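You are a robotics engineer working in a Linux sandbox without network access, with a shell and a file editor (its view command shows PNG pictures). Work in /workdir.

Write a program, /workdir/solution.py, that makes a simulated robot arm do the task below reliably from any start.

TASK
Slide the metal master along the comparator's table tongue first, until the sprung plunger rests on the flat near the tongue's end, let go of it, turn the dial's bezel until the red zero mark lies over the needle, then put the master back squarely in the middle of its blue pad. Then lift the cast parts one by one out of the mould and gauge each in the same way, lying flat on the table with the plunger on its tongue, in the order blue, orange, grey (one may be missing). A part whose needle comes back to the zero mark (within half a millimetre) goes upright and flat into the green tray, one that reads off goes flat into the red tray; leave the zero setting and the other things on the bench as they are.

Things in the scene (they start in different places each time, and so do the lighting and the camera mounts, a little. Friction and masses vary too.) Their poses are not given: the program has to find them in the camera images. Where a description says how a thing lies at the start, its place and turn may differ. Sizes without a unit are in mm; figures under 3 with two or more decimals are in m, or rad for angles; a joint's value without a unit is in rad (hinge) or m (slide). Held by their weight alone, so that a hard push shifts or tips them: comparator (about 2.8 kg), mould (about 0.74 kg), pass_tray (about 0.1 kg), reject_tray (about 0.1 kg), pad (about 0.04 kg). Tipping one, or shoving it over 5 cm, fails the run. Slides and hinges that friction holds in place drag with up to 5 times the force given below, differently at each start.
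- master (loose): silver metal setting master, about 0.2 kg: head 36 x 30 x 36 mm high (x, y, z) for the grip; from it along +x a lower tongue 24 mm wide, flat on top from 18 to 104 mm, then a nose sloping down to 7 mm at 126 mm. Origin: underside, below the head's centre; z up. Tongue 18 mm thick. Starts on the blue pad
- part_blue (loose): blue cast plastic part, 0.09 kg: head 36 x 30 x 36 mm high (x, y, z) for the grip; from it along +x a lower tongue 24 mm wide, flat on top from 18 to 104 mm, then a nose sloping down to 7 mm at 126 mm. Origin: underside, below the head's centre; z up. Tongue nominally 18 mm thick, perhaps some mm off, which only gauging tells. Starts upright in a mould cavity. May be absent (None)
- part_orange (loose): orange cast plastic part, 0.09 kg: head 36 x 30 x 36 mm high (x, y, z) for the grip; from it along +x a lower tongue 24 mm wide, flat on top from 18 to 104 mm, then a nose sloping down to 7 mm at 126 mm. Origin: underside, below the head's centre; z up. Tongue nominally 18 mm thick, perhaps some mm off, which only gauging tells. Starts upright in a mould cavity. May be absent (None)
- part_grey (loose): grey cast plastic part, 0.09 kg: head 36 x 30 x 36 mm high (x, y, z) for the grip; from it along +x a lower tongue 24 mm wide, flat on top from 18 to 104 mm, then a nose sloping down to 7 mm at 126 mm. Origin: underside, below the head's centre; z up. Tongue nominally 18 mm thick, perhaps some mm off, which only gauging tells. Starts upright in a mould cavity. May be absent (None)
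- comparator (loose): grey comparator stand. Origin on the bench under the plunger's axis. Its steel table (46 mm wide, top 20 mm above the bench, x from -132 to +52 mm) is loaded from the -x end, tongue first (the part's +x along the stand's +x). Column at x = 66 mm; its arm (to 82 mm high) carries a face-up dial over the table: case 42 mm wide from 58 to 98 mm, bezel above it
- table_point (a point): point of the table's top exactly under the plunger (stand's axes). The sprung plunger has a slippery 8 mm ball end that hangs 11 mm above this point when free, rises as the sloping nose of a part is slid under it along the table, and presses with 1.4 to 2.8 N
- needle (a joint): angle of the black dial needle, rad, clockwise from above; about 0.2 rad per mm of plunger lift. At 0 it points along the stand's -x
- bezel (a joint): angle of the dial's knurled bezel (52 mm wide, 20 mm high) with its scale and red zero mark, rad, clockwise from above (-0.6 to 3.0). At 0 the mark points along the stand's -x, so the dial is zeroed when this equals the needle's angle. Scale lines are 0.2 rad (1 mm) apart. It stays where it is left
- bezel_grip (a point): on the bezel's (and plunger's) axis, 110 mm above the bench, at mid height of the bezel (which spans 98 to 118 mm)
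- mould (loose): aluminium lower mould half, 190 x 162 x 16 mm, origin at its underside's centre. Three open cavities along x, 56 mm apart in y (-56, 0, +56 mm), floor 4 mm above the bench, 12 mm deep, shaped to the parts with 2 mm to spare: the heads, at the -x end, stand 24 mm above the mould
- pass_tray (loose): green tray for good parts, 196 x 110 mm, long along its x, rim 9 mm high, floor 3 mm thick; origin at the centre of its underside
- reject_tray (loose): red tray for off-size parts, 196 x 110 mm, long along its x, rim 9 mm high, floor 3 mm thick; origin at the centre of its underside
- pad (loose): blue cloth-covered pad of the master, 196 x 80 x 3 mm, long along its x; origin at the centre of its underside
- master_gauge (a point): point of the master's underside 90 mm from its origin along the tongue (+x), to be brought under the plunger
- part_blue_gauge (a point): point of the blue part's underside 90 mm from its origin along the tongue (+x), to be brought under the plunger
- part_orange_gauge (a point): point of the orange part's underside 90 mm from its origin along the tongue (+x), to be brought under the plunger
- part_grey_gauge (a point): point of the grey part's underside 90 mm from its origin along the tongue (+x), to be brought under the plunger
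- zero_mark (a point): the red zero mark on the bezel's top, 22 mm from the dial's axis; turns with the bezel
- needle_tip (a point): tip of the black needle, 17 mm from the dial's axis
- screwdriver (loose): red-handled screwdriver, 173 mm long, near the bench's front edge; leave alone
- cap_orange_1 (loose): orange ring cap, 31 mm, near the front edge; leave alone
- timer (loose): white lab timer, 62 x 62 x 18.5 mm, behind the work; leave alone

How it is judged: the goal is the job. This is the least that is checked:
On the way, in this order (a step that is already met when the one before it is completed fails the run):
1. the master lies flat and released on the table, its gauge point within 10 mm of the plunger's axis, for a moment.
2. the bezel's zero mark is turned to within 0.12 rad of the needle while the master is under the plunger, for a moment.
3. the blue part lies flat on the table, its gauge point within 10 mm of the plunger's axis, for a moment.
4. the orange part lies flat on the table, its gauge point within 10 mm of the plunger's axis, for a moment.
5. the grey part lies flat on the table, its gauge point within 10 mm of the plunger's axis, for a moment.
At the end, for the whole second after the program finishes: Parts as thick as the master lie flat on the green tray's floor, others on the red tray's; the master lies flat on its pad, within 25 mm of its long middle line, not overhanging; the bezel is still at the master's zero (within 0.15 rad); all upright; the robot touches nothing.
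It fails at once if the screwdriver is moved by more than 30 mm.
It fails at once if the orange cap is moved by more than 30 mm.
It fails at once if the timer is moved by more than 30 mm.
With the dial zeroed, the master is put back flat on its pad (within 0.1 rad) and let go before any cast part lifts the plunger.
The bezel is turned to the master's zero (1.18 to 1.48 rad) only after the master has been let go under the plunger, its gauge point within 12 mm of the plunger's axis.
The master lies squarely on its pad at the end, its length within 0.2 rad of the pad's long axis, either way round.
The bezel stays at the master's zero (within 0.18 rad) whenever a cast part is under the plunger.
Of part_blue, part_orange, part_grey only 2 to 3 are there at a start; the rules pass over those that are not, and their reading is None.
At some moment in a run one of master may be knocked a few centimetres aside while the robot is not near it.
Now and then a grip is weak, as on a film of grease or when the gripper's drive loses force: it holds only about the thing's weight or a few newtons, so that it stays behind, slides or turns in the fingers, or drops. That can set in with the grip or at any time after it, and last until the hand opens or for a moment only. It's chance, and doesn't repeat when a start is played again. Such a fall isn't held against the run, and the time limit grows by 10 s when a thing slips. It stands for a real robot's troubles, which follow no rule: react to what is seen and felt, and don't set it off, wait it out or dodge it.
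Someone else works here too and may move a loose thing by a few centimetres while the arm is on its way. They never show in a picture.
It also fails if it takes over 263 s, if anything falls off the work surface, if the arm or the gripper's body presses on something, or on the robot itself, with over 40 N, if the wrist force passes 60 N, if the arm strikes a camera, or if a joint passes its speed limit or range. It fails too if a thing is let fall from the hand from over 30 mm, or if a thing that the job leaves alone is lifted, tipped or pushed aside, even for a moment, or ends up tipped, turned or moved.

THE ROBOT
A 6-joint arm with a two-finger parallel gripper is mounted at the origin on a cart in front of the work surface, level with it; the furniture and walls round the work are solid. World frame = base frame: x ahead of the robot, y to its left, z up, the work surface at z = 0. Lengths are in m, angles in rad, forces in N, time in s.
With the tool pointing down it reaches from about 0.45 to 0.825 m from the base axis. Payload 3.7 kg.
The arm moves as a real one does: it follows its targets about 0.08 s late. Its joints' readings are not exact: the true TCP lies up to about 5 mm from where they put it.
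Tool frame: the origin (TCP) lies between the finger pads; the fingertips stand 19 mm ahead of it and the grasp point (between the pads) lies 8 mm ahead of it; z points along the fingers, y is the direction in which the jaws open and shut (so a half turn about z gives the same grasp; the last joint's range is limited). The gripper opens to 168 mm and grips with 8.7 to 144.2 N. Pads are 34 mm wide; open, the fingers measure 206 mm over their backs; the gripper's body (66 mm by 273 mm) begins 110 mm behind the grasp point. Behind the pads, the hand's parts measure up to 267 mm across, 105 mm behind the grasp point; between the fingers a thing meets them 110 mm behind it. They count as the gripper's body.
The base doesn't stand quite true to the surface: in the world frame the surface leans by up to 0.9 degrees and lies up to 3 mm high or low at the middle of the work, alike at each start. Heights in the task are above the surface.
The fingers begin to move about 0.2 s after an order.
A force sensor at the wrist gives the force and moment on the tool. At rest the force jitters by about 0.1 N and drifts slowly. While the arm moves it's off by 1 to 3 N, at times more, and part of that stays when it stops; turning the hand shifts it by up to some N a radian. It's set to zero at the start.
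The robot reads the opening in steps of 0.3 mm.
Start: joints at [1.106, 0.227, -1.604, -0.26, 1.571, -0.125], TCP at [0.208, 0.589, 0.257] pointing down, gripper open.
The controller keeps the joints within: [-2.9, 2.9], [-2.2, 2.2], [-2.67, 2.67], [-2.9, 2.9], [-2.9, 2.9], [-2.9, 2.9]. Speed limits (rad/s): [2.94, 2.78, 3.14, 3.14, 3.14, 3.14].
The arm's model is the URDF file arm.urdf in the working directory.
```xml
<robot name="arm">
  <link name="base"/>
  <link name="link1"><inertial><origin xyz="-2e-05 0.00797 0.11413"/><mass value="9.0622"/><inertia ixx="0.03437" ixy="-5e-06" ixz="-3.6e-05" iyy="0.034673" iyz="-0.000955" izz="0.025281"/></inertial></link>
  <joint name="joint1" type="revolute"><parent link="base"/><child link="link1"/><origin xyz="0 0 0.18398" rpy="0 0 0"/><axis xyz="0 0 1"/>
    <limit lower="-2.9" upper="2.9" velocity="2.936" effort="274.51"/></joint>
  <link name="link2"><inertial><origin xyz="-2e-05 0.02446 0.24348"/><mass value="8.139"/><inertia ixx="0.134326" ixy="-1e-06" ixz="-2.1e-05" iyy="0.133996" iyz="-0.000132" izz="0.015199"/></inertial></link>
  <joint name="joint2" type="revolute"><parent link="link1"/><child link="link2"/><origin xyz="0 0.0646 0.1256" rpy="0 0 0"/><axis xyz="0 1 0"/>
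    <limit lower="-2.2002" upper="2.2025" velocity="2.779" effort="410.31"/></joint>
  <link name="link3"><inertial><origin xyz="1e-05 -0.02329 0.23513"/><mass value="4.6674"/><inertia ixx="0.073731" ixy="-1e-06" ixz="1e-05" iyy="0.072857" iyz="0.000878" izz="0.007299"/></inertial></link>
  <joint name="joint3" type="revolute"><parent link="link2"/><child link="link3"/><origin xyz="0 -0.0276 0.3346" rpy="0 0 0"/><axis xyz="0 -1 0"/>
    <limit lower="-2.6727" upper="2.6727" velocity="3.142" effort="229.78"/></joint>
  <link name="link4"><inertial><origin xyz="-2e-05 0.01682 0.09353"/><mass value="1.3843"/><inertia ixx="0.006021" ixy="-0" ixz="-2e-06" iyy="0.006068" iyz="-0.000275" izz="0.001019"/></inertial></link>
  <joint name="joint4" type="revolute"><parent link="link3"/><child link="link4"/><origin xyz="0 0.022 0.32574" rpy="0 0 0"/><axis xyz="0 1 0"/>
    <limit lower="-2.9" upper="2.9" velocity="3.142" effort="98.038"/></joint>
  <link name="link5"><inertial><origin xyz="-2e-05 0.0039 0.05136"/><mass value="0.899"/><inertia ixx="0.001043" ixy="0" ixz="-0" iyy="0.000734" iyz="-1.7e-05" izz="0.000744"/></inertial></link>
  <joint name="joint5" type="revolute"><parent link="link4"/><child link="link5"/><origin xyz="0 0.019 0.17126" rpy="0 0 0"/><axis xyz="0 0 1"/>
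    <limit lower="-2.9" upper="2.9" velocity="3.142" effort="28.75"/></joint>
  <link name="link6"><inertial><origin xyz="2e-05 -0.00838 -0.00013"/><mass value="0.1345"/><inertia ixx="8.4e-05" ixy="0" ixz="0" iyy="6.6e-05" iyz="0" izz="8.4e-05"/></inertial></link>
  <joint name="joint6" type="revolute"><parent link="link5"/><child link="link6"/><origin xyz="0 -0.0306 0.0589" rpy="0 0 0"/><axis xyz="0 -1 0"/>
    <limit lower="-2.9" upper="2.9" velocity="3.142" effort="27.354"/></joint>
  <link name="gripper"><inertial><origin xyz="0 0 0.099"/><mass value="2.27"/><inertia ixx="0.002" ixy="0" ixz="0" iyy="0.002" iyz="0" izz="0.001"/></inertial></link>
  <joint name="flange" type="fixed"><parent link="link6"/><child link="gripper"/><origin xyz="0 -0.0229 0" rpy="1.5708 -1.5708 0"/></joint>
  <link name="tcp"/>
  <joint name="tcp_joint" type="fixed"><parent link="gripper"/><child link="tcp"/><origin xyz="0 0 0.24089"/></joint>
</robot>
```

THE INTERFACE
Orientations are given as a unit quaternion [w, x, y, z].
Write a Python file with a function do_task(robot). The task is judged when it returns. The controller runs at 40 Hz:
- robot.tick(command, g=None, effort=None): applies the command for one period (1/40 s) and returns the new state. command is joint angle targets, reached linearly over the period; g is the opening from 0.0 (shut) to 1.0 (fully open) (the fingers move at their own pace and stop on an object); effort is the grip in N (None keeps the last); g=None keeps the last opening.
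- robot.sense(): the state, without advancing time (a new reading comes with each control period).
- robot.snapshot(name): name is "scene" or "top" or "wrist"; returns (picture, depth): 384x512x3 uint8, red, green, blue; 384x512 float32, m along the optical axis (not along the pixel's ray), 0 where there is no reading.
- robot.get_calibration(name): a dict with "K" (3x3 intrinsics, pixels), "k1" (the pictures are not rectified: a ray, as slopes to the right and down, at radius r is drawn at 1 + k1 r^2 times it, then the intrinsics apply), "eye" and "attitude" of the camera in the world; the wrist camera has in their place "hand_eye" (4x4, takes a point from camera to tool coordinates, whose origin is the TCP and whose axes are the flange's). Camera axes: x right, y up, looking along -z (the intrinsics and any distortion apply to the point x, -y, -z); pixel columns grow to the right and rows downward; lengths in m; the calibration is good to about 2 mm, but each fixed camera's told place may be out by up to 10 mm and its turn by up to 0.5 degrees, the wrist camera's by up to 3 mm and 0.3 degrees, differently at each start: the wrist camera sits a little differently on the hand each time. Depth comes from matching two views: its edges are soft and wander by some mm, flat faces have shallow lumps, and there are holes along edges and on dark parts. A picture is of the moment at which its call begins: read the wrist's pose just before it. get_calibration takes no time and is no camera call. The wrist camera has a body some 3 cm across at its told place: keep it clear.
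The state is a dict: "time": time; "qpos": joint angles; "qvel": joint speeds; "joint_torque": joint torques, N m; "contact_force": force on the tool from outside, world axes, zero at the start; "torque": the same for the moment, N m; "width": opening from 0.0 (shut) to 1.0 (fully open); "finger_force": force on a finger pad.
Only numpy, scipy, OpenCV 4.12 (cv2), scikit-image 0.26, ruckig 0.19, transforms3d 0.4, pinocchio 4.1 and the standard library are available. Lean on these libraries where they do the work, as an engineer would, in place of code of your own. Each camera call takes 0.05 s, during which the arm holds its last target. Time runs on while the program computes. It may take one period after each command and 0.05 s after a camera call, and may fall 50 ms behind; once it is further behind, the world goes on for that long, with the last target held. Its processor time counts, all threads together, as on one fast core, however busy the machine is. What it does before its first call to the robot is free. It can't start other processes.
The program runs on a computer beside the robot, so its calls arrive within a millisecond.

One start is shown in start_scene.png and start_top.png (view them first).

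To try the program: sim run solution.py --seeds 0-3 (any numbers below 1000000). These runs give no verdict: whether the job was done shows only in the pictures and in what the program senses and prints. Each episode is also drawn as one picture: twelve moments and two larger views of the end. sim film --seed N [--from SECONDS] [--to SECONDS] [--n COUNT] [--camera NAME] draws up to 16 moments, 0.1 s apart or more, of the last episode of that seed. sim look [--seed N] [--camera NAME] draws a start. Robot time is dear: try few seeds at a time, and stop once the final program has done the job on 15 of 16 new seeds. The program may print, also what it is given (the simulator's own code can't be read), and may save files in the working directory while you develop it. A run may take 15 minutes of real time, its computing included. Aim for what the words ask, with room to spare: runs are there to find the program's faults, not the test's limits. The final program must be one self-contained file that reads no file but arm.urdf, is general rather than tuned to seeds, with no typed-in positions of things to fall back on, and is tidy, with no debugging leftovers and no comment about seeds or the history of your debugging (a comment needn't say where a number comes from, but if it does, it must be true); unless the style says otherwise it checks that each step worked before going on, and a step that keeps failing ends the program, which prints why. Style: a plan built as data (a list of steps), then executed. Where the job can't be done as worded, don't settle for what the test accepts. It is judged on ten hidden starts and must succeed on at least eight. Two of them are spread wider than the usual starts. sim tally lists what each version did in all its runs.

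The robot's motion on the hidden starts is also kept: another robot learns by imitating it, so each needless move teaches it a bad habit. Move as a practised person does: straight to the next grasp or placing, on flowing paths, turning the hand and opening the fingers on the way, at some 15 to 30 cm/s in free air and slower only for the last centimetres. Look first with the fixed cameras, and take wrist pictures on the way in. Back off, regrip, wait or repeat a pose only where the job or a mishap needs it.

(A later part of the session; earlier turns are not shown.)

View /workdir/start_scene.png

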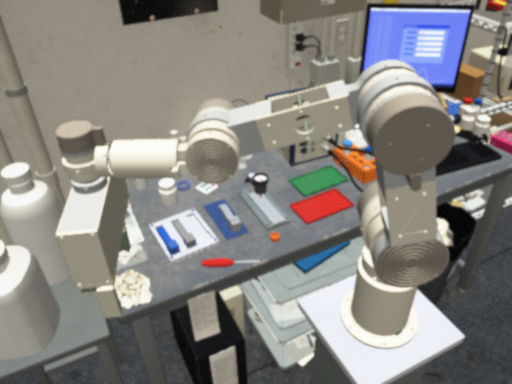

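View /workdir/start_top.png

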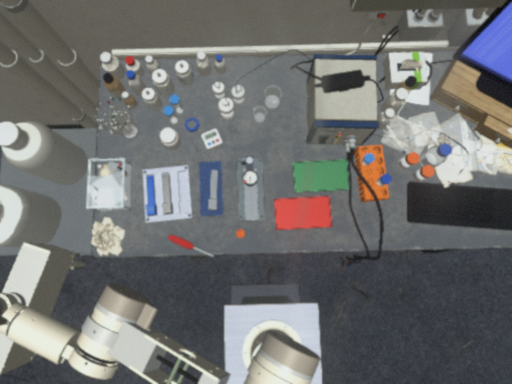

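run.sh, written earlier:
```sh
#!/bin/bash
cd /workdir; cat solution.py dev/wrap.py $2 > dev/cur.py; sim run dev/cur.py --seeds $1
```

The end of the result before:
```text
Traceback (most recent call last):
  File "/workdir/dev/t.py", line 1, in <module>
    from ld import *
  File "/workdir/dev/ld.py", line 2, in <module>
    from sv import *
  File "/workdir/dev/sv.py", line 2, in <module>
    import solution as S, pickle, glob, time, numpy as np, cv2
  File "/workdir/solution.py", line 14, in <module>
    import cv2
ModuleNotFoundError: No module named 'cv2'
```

```bash
cd /workdir; python -W ignore dev/t.py
```

```text
189
near 68 [[  2.783  12.196  53.99   54.643]
 [  4.411  13.03  102.413 119.558]]
far 121 [[  2.39    8.749  36.393  50.942]
 [  4.759  17.331  74.076 169.807]]
[[ 10.  73.  70. 220.  38.   2.]
 [ 16. -31.   7. 249.   6.   2.]
 [-54.   5.  75.   2.   0.   0.]
 [ 51. -39.  21. 194.   0.  -1.]
 [ 28.   3.  25. 175.   0.  -2.]
 [ 37.   8.  45.  81.  21.   1.]
 [-55.   1.  72.   2.   0.  -0.]
 [ 19.  74.  56. 228.  36.  -1.]
 [ 34.  -0.   8. 211.   8.  -1.]
 [-41.  -9.  78.   2.   0.  -1.]
 [ 15.  -7. 141.   0.  61.   1.]
 [ 12.   3. 220.   7. 140.  -0.]
 [ 23.  11. 222.   0. 142. -21.]
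 [ 17.  -3. 218.   1. 141. -18.]
 [ 14. -94. 201.  13. 142.  -4.]]
```

```bash
cd /workdir; cat > dev/e.py <<'E'
from ed import Ed
with Ed() as rep:
    rep.between('def fit_part_height','def locate_part','''def fit_part_height(view, pose):
    """Refine a part's height and tilt on its two top faces. Returns the pose and tongue thickness."""
    x, y, z = PART_CORE.T
    rise = view.sample(pose, PART_CORE)[0] - z
    design = np.c_[x, y, np.ones_like(x), z < HEAD_TOP][np.abs(rise) < 14 * MM]
    rise = rise[np.abs(rise) < 14 * MM]
    fit, kept = robust_fit(design, rise, np.array([14, 5, 2.5, 1.5]) * MM + view.grain / 2, (1e-4, 1e-4, 1e-3, 0.5))
    design, rise = design[kept], rise[kept]
    # A tilt that explains no more than the lumps in the depth is not believed.
    slopes = design[:, :2] - design[:, 2:] @ np.linalg.lstsq(design[:, 2:], design[:, :2])[0]
    tilted = norm(slopes * fit[:2], axis=0) > 0.35 * view.grain * np.sqrt(len(rise))
    fit, _ = robust_fit(design * np.r_[tilted, 1, 1], rise, [1.0], (1e-6, 1e-6, 1e-3, 0.5))
    return pose @ plane_frame(*fit[:3]), TONGUE_TOP + np.clip(fit[3], -8 * MM, 8 * MM)


''')
    rep('''        pose, thickness, agreement = locate_part(view, guess, reach, turn)
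''','''        local = inv(view.bench) @ guess
        if local[2, 2] > np.cos(0.05):
            guess = view.on_bench(guess) @ frame(z=local[2, 3])
        pose, thickness, agreement = locate_part(view, guess, reach, turn)
''')
    # flow
    rep('''    top = max(need.max(), start[2], goal[2])
    up = plan_climb(start[2], top, times, need)
    down = plan_climb(max(goal[2], need[-1]), top, times, need[::-1])
''','''    top = max(need.max() + arch * min(across.length / 0.1, 1), start[2], goal[2])
    goal_height = max(goal[2], need[-1])
    gone = across.progress(times) * across.length
    need[np.minimum(gone, across.length - gone) < 1.2 * MM] = 0      # still straight over an end
    up = plan_climb(start[2], top, times, need)
    down = plan_climb(goal_height, top, times, need[::-1])
''')
    rep('> need - 3 * MM).all()','> need - HEADROOM / 2).all()')
    rep('def plan_route(start, goal, loads, keep_out=None):','def plan_route(start, goal, loads, arch, keep_out=None):')
    rep('''    loads is a list of (points in the hand's frame, height map that they must clear); keep_out is a
    place (x, y) round which the last of them must go. The move across comes first in the result.
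''','''    loads is a list of (points in the hand's frame, height map that they must clear); keep_out is a
    place (x, y) round which the last of them must go; arch is extra height that rounds the path.
    Returns the moves across, up and down.
''')
    rep('''        length = max(length, norm(shift[:3]), TURN''','''        self.length = length = max(length, norm(shift[:3]), TURN''')
    rep('plan_route(arm.goal, to_vector(target), loads)','plan_route(arm.goal, to_vector(target), loads, 18 * MM)')
    rep('loads, keep_out=scene','loads, 8 * MM, scene')
    rep('''        if watch and across.duration > 1.3 and (self.held or watch not in self.scene.sighted):
            arm.wait(across.end - min(1.2, across.duration * 0.45) - arm.clock)
''','''        if watch and across.duration > 1.3 and (watch not in self.scene.sighted or watch == "comparator"):
            arm.wait(across.end - min(1.2, across.duration * 0.55) - arm.clock)
''')
    rep('''        arm.run(leaving=0.15)

    def arrive''','''        arm.run(leaving=0.36)

    def arrive''')
    rep('arm.run(leaving=0.4 if gap > 24 * MM else 0.2)','arm.run(leaving=0.7 if gap > 24 * MM else 0.4)')
    rep('arm.run(leaving=0.35 if gap > 24 * MM else 0.2)','arm.run(leaving=0.45 if gap > 24 * MM else 0.25)')
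    rep.between('    def touch_down(','    def close(','')
    rep.between('    def release(self)','def plan_route','''    def release(self, settle=False):
        """Open a little. To settle, creep down until what is held rests, while the fingers react."""
        self.gripping, self.opening = False, max(self.span, self.width) + 7 * MM
        for _ in range(40):
            settle &= self.firm and self.state["contact_force"][2] - self.rest_force[2] < LANDED_FORCE
            self.goal[2] -= settle * CREEP * DT
            self.tick()
            if self.width > self.opening - 2 * MM:
                break
        self.feel()


''')
    rep('''        arm.touch_down(1.5 * MM)
''','')
    rep('''        self.descend(self.holding(scene.poses[home] @ place @ frame(z=1.2 * MM)))
        arm.run()
        arm.touch_down(3 * MM)
''','''        self.descend(self.holding(scene.poses[home] @ place @ frame(z=0.5 * MM)))
        arm.run(leaving=0.05)
''')
    rep('''        self.held = None
        self.arm.release()
''','''        self.held = None
        self.arm.release(settle=True)
''')
    rep('self.feel(give=(1, 1, 0))','self.feel(give=(1, 1, 1))')
    rep('''        self.dial = read_dial(view, scene.poses["comparator"])
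        if name != "master":''','''        for tray in {"green tray", "red tray"} - scene.sighted:
            scene.track(view, tray, reach=12 * MM)
        self.dial = read_dial(view, scene.poses["comparator"])
        if name != "master":''')
    rep('def track(self, view, name):','def track(self, view, name, reach=60 * MM):')
    rep('self.poses[name], 60 * MM, 0.5))','self.poses[name], reach, 0.5))')
    rep('FACES[name], old, 60 * MM, 0.3)','FACES[name], old, reach, 5 * reach)')
    rep('''[Step(Job.withdraw, "hand"), Step(Job.review, "master")]''','''[Step(Job.review, "master"), Step(Job.withdraw, "hand")]''')
    rep('''return [Step(Job.stow, name), Step(Job.withdraw, "hand")]''','''return [Step(Job.stow, name)]''')
    # awkward parts
    rep('''            [Grip(0.0, 16 * MM, lean) for lean in (0.0, 0.08, 0.18)]
''','''            [Grip(0.0, tips * MM, lean) for tips in (16, 22) for lean in (0.0, 0.08, 0.18, 0.4)]
''')
    rep('+ 5 * grip.lean\n','+ 10 * grip.lean + 20 * grip.tips\n')
    rep('for extra in (12, 9, 7, 5)}','for extra in (12, 9, 7, 5, 22)}')
    rep('''        pose = self.arm.aim @ self.in_hand if self.held else scene.poses[name]
''','''        pose = self.arm.aim @ self.in_hand if self.held else scene.as_gripped(name)
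''')
    rep('''            return scene.poses[name] @ grip.hand

        if not self.is_round(scene.poses[name], grip):''','''            return scene.as_gripped(name) @ grip.hand

        if not self.is_round(scene.as_gripped(name), grip):''')
    rep('''    def solid(self''','''    def as_gripped(self, name):
        """A part's pose once the fingers have squared it, should it lie canted on an edge."""
        roll = to_vector(self.poses[name])[5] - to_vector(frame(0.5) @ self.bench @ frame(yaw=yaw_of(self.poses[name])))[5]
        return self.poses[name] @ frame(z=26 * MM, roll=-roll) @ frame(z=-26 * MM)

    def solid(self''')
    rep('''        roll = to_vector(self.poses[name])[5] - to_vector(frame(0.5) @ self.bench @ frame(yaw=yaw_of(self.poses[name])))[5]
''','''        roll = np.arctan2(*(inv(self.bench) @ self.poses[name])[2, 1:3])
''')
    rep('''        if arm.width > 10 * MM:
            target''','''        if arm.width > 10 * MM and not self.along_table(arm.aim @ self.in_hand):
            target''')
    rep('''        off = inv(self.on_table()) @ arm.aim @ self.in_hand
        if not (-0.13 < off[0, 3] < 0.03 and close_to(frame(off[0, 3]), off, 6 * MM, 0.1)):
''','''        if not self.along_table(arm.aim @ self.in_hand):
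''')
    rep('''    def under_dial(self''','''    def along_table(self, pose):
        """Whether a part is down on the table, in line with it and safely clear of its end."""
        off = inv(self.on_table()) @ pose
        return -60 * MM < off[0, 3] < 30 * MM and close_to(frame(off[0, 3]), off, 5 * MM, 0.1)

    def under_dial(self''')
    rep('''        if arm.width > 10 * MM and not self.along_table(arm.aim @ self.in_hand):
            target''','''        if arm.width > 10 * MM and not self.along_table(arm.aim @ self.in_hand):
            target''')
E
python dev/e.py; rm data/r_*; dev/run.sh 7-10
```

```text
seed 7: ran (59.37 s, 0.39 s of it while the program computed)
  peaks (forces smoothed over 0.04 s; joint_speed as a share of its limit): {'wrist_N': 16.89, 'joint_speed': 0.66}; upsets: ['master knocked at 26.5 s']
  printed:
     10.30 dial zeroed at 1.33 rad, needle at 1.33 rad
     17.57   hold [ 0.95 -2.48  0.24 -1.21 -0.12 63.44 -3.66]
     17.57 gauge blue: the blue part slipped in the fingers
     17.88   hold [ 9.100e-01 -2.420e+00  1.400e-01 -1.170e+00 -2.000e-02  6.082e+01
     -7.500e-01]
     24.57 blue reads -0.09 mm: green tray
     35.00 orange reads +3.86 mm: red tray
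     42.30 gauge grey: the grip gave way
     48.25 grey reads -0.11 mm: green tray
     51.73 the master has been knocked aside
     51.73   grip master [0.    0.022 0.4   0.035]
     57.98 done
    log 3288_961
    {'master': 18.0, 'blue': 17.9, 'orange': 21.9, 'grey': 17.9}
    hold min agree 0.90 max dev [ 2.5  0.6  3.1  0.1 63.4  8. ]
seed 8: ran (41.19 s, 0.32 s of it while the program computed)
  peaks (forces smoothed over 0.04 s; joint_speed as a share of its limit): {'wrist_N': 7.76, 'joint_speed': 0.62}; upsets: ['comparator was moved 16 mm at 4.4 s', 'master knocked at 32.5 s']
  printed:
     10.76 dial zeroed at 1.32 rad, needle at 1.33 rad
     20.68 blue reads -0.07 mm: green tray
     30.68 orange reads +3.90 mm: red tray
     34.08 the master has been knocked aside
     39.83 done
    log 3066_906
    {'master': 17.4, 'blue': 18.0, 'orange': 21.9, 'grey': 18.0}
    hold min agree 0.93 max dev [0.9 0.3 2.5 0.  0.  8.1]
seed 9: ran (38.28 s, 0.33 s of it while the program computed)
  peaks (forces smoothed over 0.04 s; joint_speed as a share of its limit): {'wrist_N': 7.38, 'joint_speed': 0.63}; upsets: ['comparator was moved 22 mm at 4.5 s']
  printed:
     10.53 dial zeroed at 1.32 rad, needle at 1.32 rad
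     21.18 orange reads +3.88 mm: red tray
     32.23 grey reads -0.09 mm: green tray
     36.90 done
    log 3059_832
    {'master': 18.7, 'blue': 18.0, 'orange': 21.8, 'grey': 18.0}
    hold min agree 0.91 max dev [0.7 0.4 0.9 0.  0.  6.5]
seed 10: ran (38.03 s, 0.35 s of it while the program computed)
  peaks (forces smoothed over 0.04 s; joint_speed as a share of its limit): {'wrist_N': 10.27, 'joint_speed': 0.6}
  printed:
     10.72 dial zeroed at 1.33 rad, needle at 1.33 rad
     21.10 blue reads -0.12 mm: green tray
     21.68 stow blue: the grip gave way
     32.35 orange reads +3.86 mm: red tray
     36.65 done
    log 3208_794
    {'master': 16.6, 'blue': 17.9, 'orange': 21.9, 'grey': 18.0}
    hold min agree 0.92 max dev [ 3.9  0.6  1.1  0.   0.  13. ]
seed 7 drawn, picture: /workdir/pics/film_49_7.png
seed 8 drawn, picture: /workdir/pics/film_49_8.png
seed 9 drawn, picture: /workdir/pics/film_49_9.png
seed 10 drawn, picture: /workdir/pics/film_49_10.png
4 run
```

```bash
cd /workdir; python dev/plot.py 3288_961; python dev/lg.py 3288_961 17.1 18 3; python dev/lg.py 3208_794 21.4 22.4 2;  python dev/lg.py 3288_961 42 58 100000
```

View /workdir/o2.png

View /workdir/o.png

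```text
idle s 11.025 qmin -2.528551455789407 gaps [(np.float64(51.72), np.float64(0.18))]
17.12 [432.7 293.6  39.9] -0.18 [ 5.1 -9.7] [0.2 0.  0.3] F [ 0.  -0.2  0. ] w 33.6/0.0 f 0.0
17.20 [432.7 293.6  39.9] -0.18 [ 5.1 -9.7] [0.2 0.1 0.5] F [-0.2 -0.2 -0.9] w 29.8/0.0 f 59.9
17.27 [432.7 293.6  40.6] -0.18 [ 5.1 -9.7] [ 0.2  0.1 -0.2] F [ 0.  -0.6 -0.4] w 29.8/0.0 f 59.9
17.35 [432.7 293.6  42.7] -0.18 [ 5.1 -9.7] [ 0.   0.  -2.2] F [ 0.2 -0.3 -1.4] w 29.8/0.0 f 59.9
17.43 [432.7 293.6  47.2] -0.18 [ 5.1 -9.7] [-1.  -0.4 -5.8] F [-0.1 -0.6 -2.1] w 29.8/0.0 f 37.0
17.50 [432.7 293.3  54.1] -0.18 [ 5.1 -9.7] [-2.  -0.6 -9.3] F [-0.7 -0.6 -3.8] w 29.8/0.0 f 35.9
17.57 [432.9 292.1  62.8] -0.18 [ 5.1 -9.7] [ -2.1   0.6 -10.8] F [-0.1 -0.  -2.3] w 29.8/0.0 f 60.0
17.70 [432.9 291.4  69.5] -0.17 [ 5.1 -9.7] [ 0.5  1.9 -3.2] F [1.  0.3 1.2] w 29.8/0.0 f 60.0
17.77 [433.  290.7  74.1] -0.17 [ 5.1 -9.7] [-0.2  1.3 -3.8] F [-0.2  0.2 -2. ] w 29.8/0.0 f 60.0
17.85 [433.1 290.4  76.4] -0.17 [ 5.1 -9.7] [-0.3  0.7 -2. ] F [-0.5 -0.4 -1.6] w 29.8/0.0 f 60.0
17.98 [433.  290.6  77.3] -0.17 [ 5.1 -9.7] [0.6 0.1 0.9] F [ 0.3 -0.2  0. ] w 29.8/0.0 f 60.0
21.40 [483.   55.5  57.9] -0.06 [ 1.9 -5.8] [-0.1  0.1 -0. ] F [ 0.  -0.1 -0.3] w 33.6/0.0 f 0.0
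21.45 [483.   55.5  57.9] -0.06 [ 1.9 -5.8] [-0.1  0.1 -0. ] F [ 0.   0.6 -0.1] w 29.8/0.0 f 59.9
21.50 [483.   55.5  57.9] -0.06 [ 1.9 -5.8] [-0.   0.1 -0. ] F [-0.7  0.   1. ] w 29.8/0.0 f 59.9
21.55 [482.8  55.5  57.9] -0.06 [ 1.9 -5.8] [ 0.2  0.  -0. ] F [-0.8 -0.   0.3] w 29.8/0.0 f 59.9
21.60 [482.3  55.5  57.9] -0.06 [ 1.9 -5.8] [ 0.7  0.  -0. ] F [-0.7 -0.3 -1. ] w 29.8/0.0 f 59.9
21.65 [481.4  55.6  57.9] -0.06 [ 1.9 -5.8] [ 1.6 -0.   0. ] F [ 1.  -0.3 -1. ] w 29.8/0.0 f 33.7
21.70 [480.4  55.6  57.9] -0.06 [ 1.9 -5.8] [ 2.2 -0.1 -0. ] F [ 1.3  0.1 -0.3] w 30.1/0.0 f 6.0
21.75 [479.7  55.7  57.9] -0.06 [ 1.9 -5.8] [ 1.8 -0.1 -0.2] F [ 0.6  0.4 -0.7] w 30.1/0.0 f 3.2
21.80 [479.1  55.7  58. ] -0.06 [ 1.9 -5.8] [ 1.2 -0.1 -0.3] F [ 0.2  0.5 -0.7] w 30.1/0.0 f 3.0
21.85 [478.7  55.7  58. ] -0.06 [ 1.9 -5.8] [ 0.8 -0.1 -0.1] F [ 0.2  0.4 -0.4] w 30.1/0.0 f 3.0
21.90 [478.4  55.8  58. ] -0.06 [ 1.9 -5.8] [ 0.6 -0.1  0.1] F [ 0.2  0.2 -0.2] w 30.1/0.0 f 3.0
21.95 [478.3  55.8  58. ] -0.06 [ 1.9 -5.8] [ 0.5 -0.   0.2] F [ 0.4  0.3 -0. ] w 30.1/37.1 f 3.0
22.00 [478.3  55.8  58. ] -0.06 [ 1.9 -5.8] [ 0.4 -0.   0.3] F [ 0.3  0.4 -0.1] w 30.1/37.1 f 3.0
22.05 [478.2  55.8  58. ] -0.06 [ 1.9 -5.8] [ 0.3 -0.   0.2] F [ 0.3  0.4 -0. ] w 30.1/37.1 f 3.0
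22.10 [478.2  55.8  58. ] -0.06 [ 1.9 -5.8] [ 0.2 -0.   0.2] F [0.3 0.5 0. ] w 30.1/37.1 f 3.0
22.15 [478.2  55.8  58. ] -0.06 [ 1.9 -5.8] [ 0.2 -0.1  0.1] F [ 0.1 -0.3 -0.1] w 31.1/37.1 f 0.0
22.20 [478.2  55.8  58. ] -0.06 [ 1.9 -5.8] [ 0.1 -0.1  0.1] F [ 0.1 -0.3 -0.3] w 34.9/37.1 f 0.0
22.30 [478.2  55.8  58. ] -0.06 [ 1.9 -5.8] [ 0.1 -0.1  0. ] F [ 0.1 -0.3 -0. ] w 36.8/0.0 f 0.0
22.35 [478.2  55.8  58. ] -0.06 [ 1.9 -5.8] [ 0.1 -0.1  0. ] F [ 0.2 -0.2 -0.1] w 37.1/0.0 f 0.0
22.40 [478.2  55.8  58. ] -0.06 [ 1.9 -5.8] [ 0.1 -0.1  0. ] F [ 0.1 -0.1 -0.2] w 37.1/0.0 f 0.0
```

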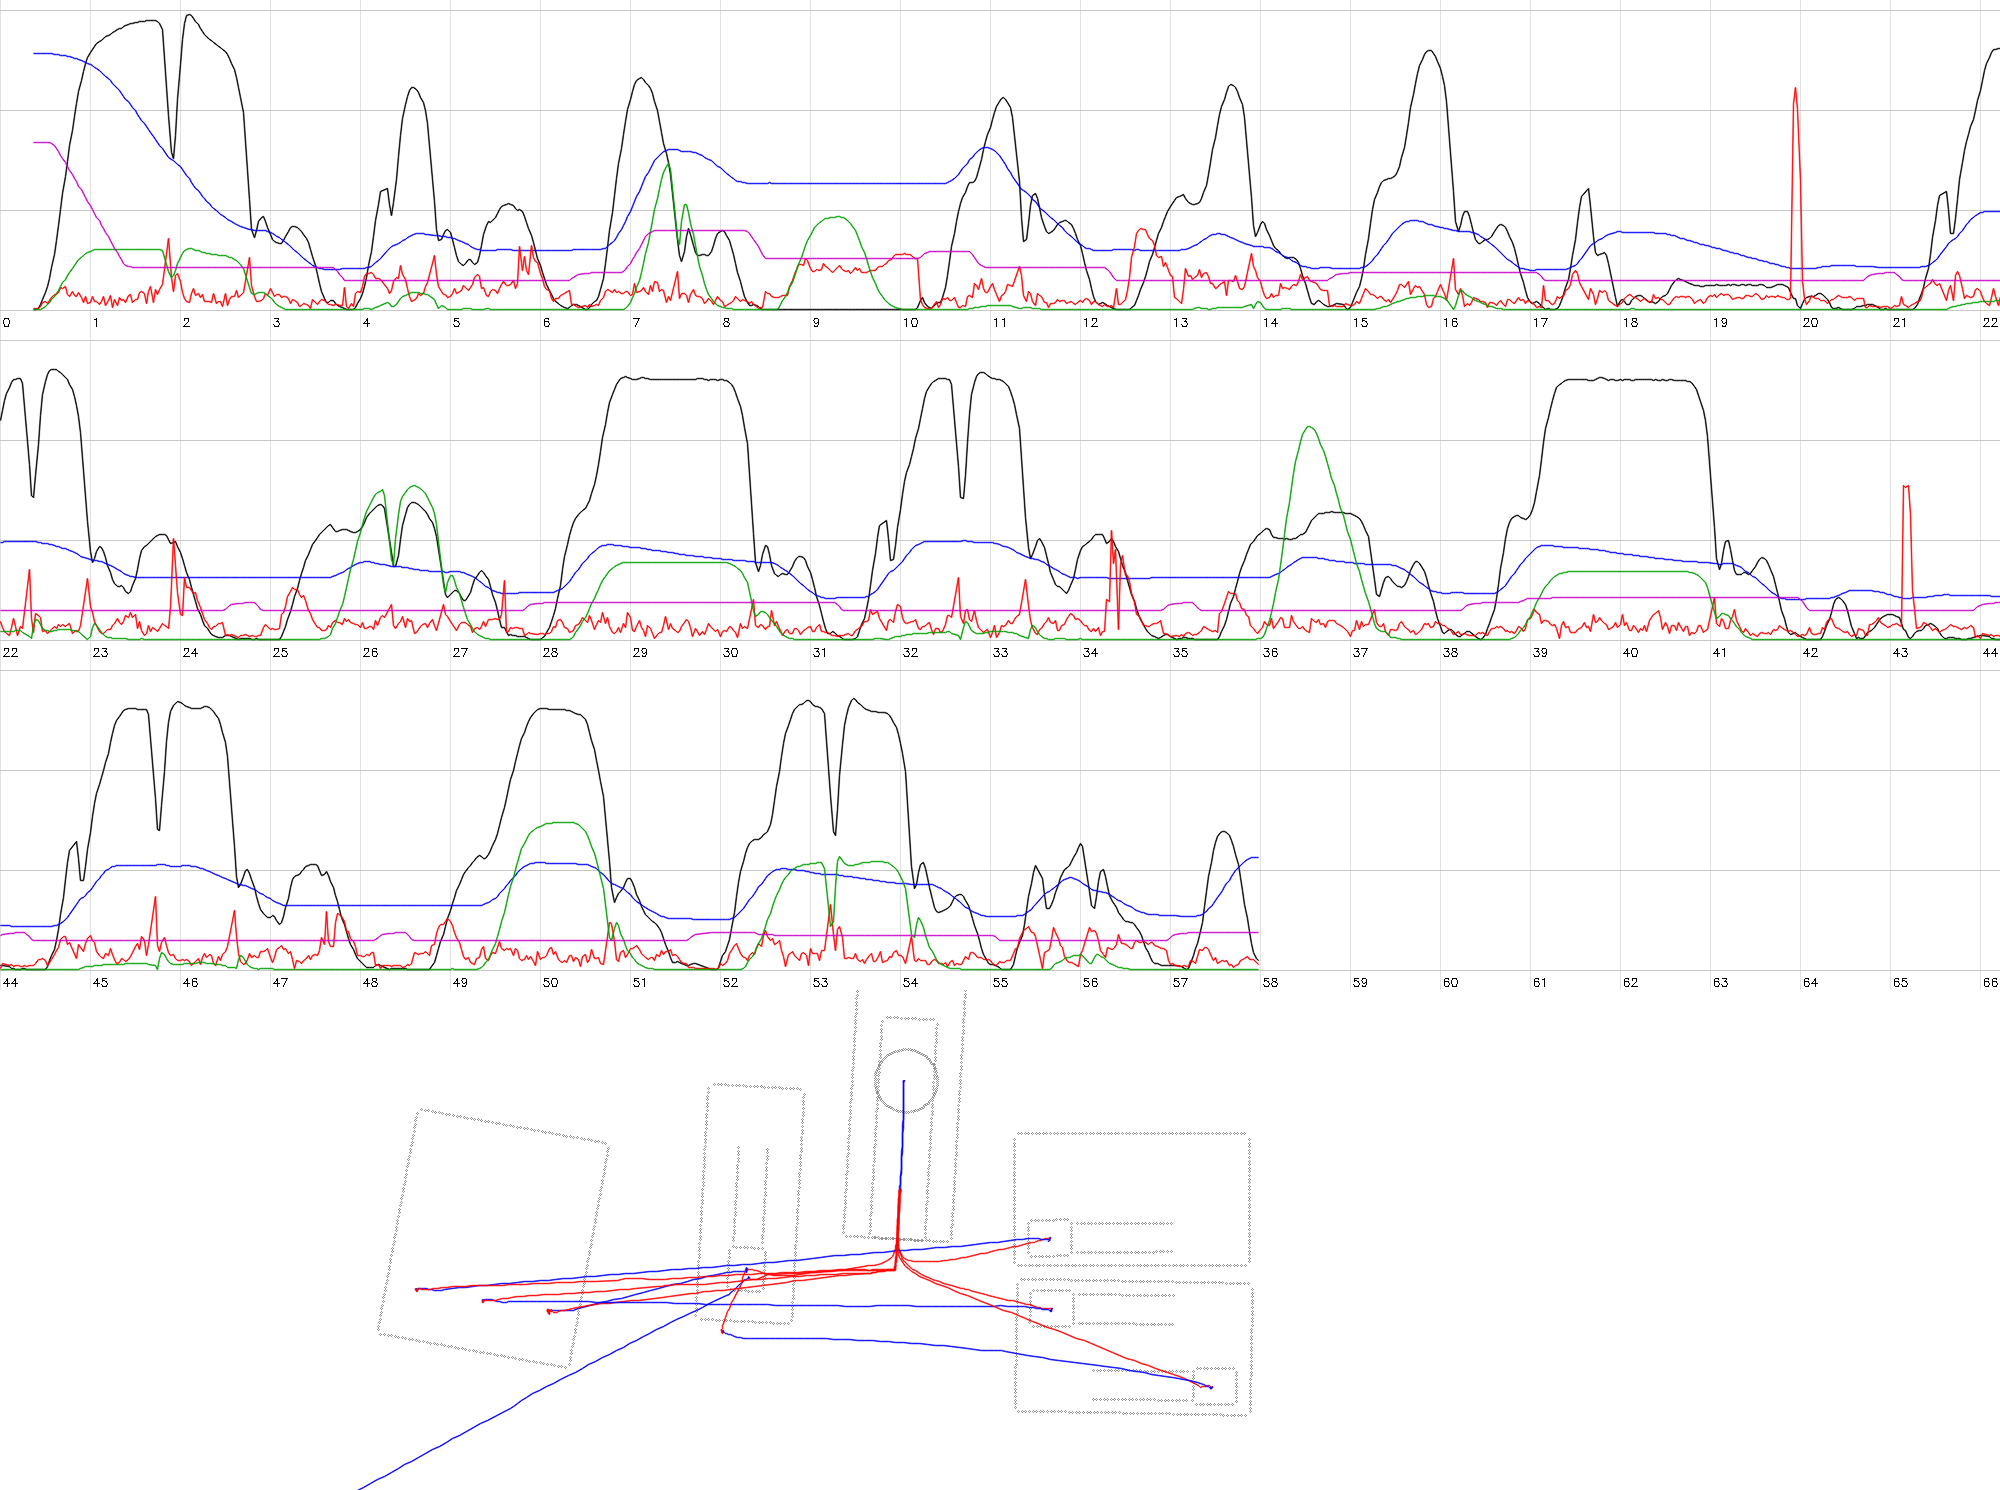

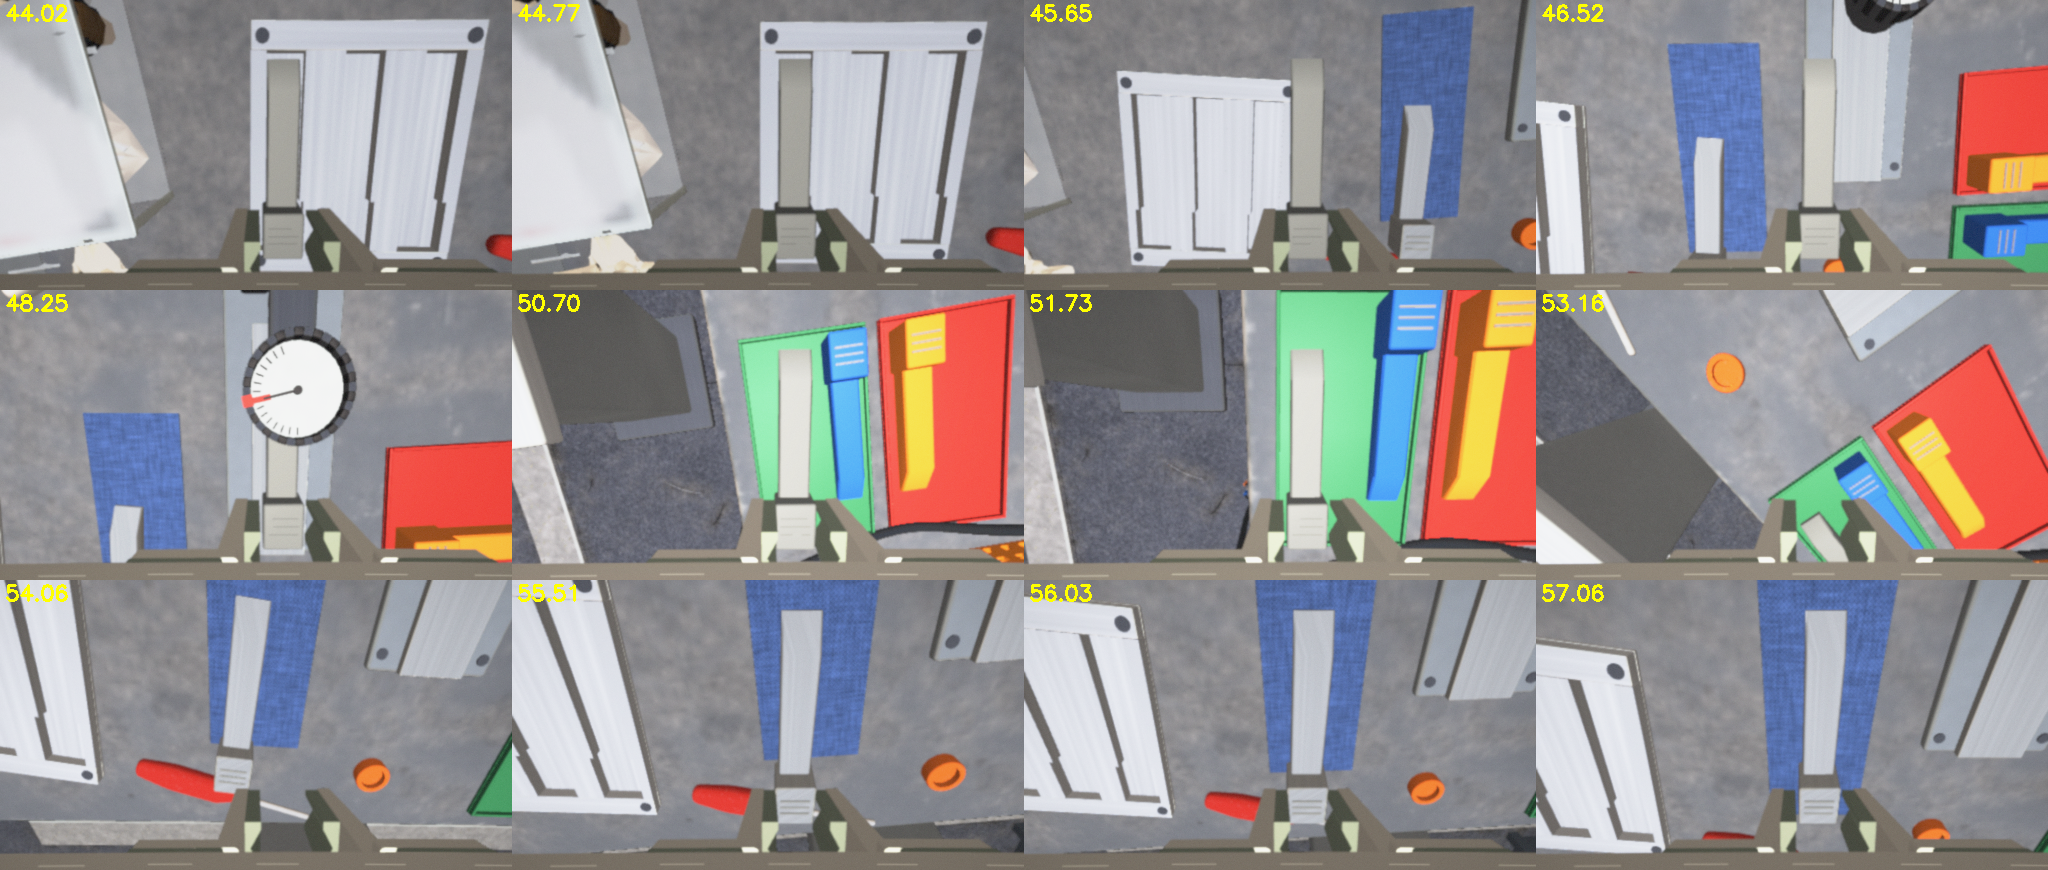

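```bash
cd /workdir; cat > dev/e.py <<'E'
from ed import Ed
with Ed() as rep:
    rep('"orange": (red > green) & (green > 1.4 * blue),','"orange": (red > 0.9 * green) & (green > 1.3 * blue),')
    rep('(red > 1.5 * green) & (green < 1.4 * blue)','(red > 1.4 * green) & (green < 1.3 * blue)')
    rep('(green > 1.3 * red) & (green > 1.15 * blue)','(green > 1.2 * red) & (green > 1.12 * blue)')
    rep('> 0.5 * self.effort','> 0.7 * self.effort')
E
python dev/e.py; cat > dev/drop.py <<'E'
_st=dict(rng=None,t=None,done=set(),on=0)
def _FAULT(r,g,effort):
    j=r.job;t=r.last['time']
    if _st['rng'] is None:_st['rng']=np.random.default_rng(int(r.get_calibration('top')['eye'][0]*1e6))
    if j and j.held and j.arm.gripping:
        key=(j.held,j.held in j.homes and (j.held!='master' or j.dial is not None))
        if key not in _st['done']:
            _st['done'].add(key);_st['t']=t+(_st['rng'].uniform(.8,2.2) if key[1] else _st['rng'].uniform(.3,1.7 if j.held!='master' else 1.0))
    if _st['t'] and t>_st['t']:
        if t<_st['t']+.2:
            if not _st['on']:print('  INJECT',j.held,j.arm.goal[:3].round(3),j.arm.pose[:3,3].round(3));_st['on']=1
            return j.arm.span/STROKE+.015,effort
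        _st['t']=None;_st['on']=0
    return g,effort
E
rm data/r_*; dev/run.sh 11-14 dev/drop.py
```

```text
seed 11: ran (32.02 s, 0.32 s of it while the program computed)
  peaks (forces smoothed over 0.04 s; joint_speed as a share of its limit): {'wrist_N': 9.89, 'joint_speed': 0.62}
  printed:
      4.17   INJECT master [0.42  0.067 0.073] [0.467 0.182 0.066]
      4.39 gauge master: the grip gave way
     14.64 dial zeroed at 1.32 rad, needle at 1.33 rad
     17.94   INJECT master [0.484 0.204 0.062] [0.43  0.108 0.077]
     18.17 stow master: the grip gave way
     26.49   INJECT blue [0.422 0.074 0.073] [0.417 0.28  0.098]
     26.72 gauge blue: the grip gave way
     29.79 gauge blue: the hand has no room or reach to move the blue part
     30.17 gauge blue: the hand has no room or reach to move the blue part
     30.42 gauge blue: the hand has no room or reach to move the blue part
     30.67 gauge blue: the hand has no room or reach to move the blue part
     30.67 stopping: gauge blue failed 5 times
    log 3065_836
    {'master': 18.0, 'blue': 17.7, 'orange': 21.9, 'grey': 18.0}
    hold min agree 0.94 max dev [0.7 0.2 0.7 0.  0.  6. ]
seed 12: ran (95.0 s, 1.3 s of it while the program computed)
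  peaks (forces smoothed over 0.04 s; joint_speed as a share of its limit): {'wrist_N': 20.36, 'joint_speed': 0.68}; upsets: ['master knocked at 23.8 s']
  printed:
      4.31 gauge master: the grip gave way
      5.06   INJECT master [0.594 0.15  0.041] [0.594 0.149 0.052]
     13.68 dial zeroed at 1.31 rad, needle at 1.32 rad
     17.88   INJECT master [0.587 0.159 0.063] [0.497 0.163 0.066]
     18.11 stow master: the grip gave way
     25.83   INJECT orange [0.396 0.015 0.074] [0.475 0.432 0.075]
     26.06 gauge orange: the grip gave way
     33.43 orange reads +3.92 mm: red tray
     33.43   grip orange [1.571 0.026 0.    0.048]
     37.12   INJECT orange [ 0.582 -0.126  0.074] [0.396 0.013 0.071]
     37.35 stow orange: the grip gave way
     42.94   grip orange [1.571 0.022 0.    0.048]
     44.67 stow orange: the fingers cannot get round the orange part this way
     44.98   grip orange [1.571 0.026 0.    0.048]
     54.94   INJECT grey [0.396 0.014 0.073] [0.454 0.374 0.076]
     55.17 gauge grey: the grip gave way
     57.95   grip grey [1.571 0.022 0.    0.045]
     65.77 grey reads +0.00 mm: green tray
     69.72   INJECT grey [ 0.461 -0.116  0.069] [ 0.448 -0.093  0.071]
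     69.94 stow grey: the grip gave way
     80.97 the master has been knocked aside
     83.85 stow master: master is not where it should be
     90.63 stow master: the fingers closed to 37 mm with 53 N
     91.61 stow master: the fingers closed to 37 mm with 53 N
     92.58 stow master: the fingers closed to 37 mm with 53 N
     93.56 stow master: the fingers closed to 37 mm with 53 N
     93.56 stopping: stow master failed 5 times
    log 3109_778
    {'master': 17.3, 'blue': 18.0, 'orange': 22.0, 'grey': 18.0}
    hold min agree 0.93 max dev [  1.5   3.8   5.9 109.    0.3  15.6]
seed 13: ran (27.18 s, 2.26 s of it while the program computed)
  peaks (forces smoothed over 0.04 s; joint_speed as a share of its limit): {'wrist_N': 4.59, 'joint_speed': 0.49}; upsets: ['comparator was moved 32 mm at 2.4 s']
  printed:
      4.13   INJECT master [0.476 0.088 0.072] [0.432 0.165 0.073]
      4.36 gauge master: the grip gave way
      8.61 gauge master: master is not where it should be
     14.93 gauge master: master is nowhere to be seen lying upright
     20.31 gauge master: master is nowhere to be seen lying upright
     25.62 gauge master: master is nowhere to be seen lying upright
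     25.62 stopping: gauge master failed 5 times
    log 3325_719
    {'master': 11.6, 'blue': 18.0, 'orange': 18.0, 'grey': 18.0}
    hold min agree 0.95 max dev [0.3 0.1 0.4 0.  0.  3.1]
seed 14: ran (43.87 s, 0.59 s of it while the program computed)
  peaks (forces smoothed over 0.04 s; joint_speed as a share of its limit): {'wrist_N': 7.82, 'joint_speed': 0.85}; upsets: ['master knocked at 32.7 s']
  printed:
      3.99   INJECT master [0.475 0.055 0.07 ] [0.471 0.191 0.048]
      4.22 gauge master: the grip gave way
      8.09 gauge master: the grip gave way
     11.72 zero dial: the dial cannot be read
     12.42 zero dial: the dial cannot be read
     15.42 dial zeroed at 1.32 rad, needle at 1.32 rad
     18.02 stow master: the grip gave way
     18.64   INJECT None [0.517 0.061 0.059] [0.517 0.061 0.059]
     24.44   INJECT blue [0.475 0.058 0.073] [0.433 0.299 0.095]
     24.67 gauge blue: the grip gave way
     31.02 blue reads -0.09 mm: green tray
     32.67   INJECT blue [ 0.472 -0.135  0.062] [0.475 0.01  0.076]
     32.89 stow blue: the grip gave way
     35.52   grip blue [0.    0.022 0.08  0.042]
     39.37 stow blue: the fingers closed to 23 mm with 60 N
     39.97   grip blue [0.    0.022 0.08  0.042]
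     40.42 stow blue: the fingers closed to 23 mm with 60 N
     41.02   grip blue [0.    0.022 0.08  0.042]
     41.47 stow blue: the fingers closed to 23 mm with 60 N
     42.07   grip blue [0.    0.022 0.08  0.042]
     42.52 stow blue: the fingers closed to 23 mm with 60 N
     42.52 stopping: stow blue failed 5 times
    log 3069_844
    {'master': 17.8, 'blue': 26.0, 'orange': 22.0, 'grey': 17.8}
    hold min agree 0.93 max dev [ 2.4  0.4  1.9  0.  30.2  5.3]
seed 11 drawn, picture: /workdir/pics/film_53_11.png
seed 12 drawn, picture: /workdir/pics/film_53_12.png
seed 13 drawn, picture: /workdir/pics/film_53_13.png
seed 14 drawn, picture: /workdir/pics/film_53_14.png
4 run
```

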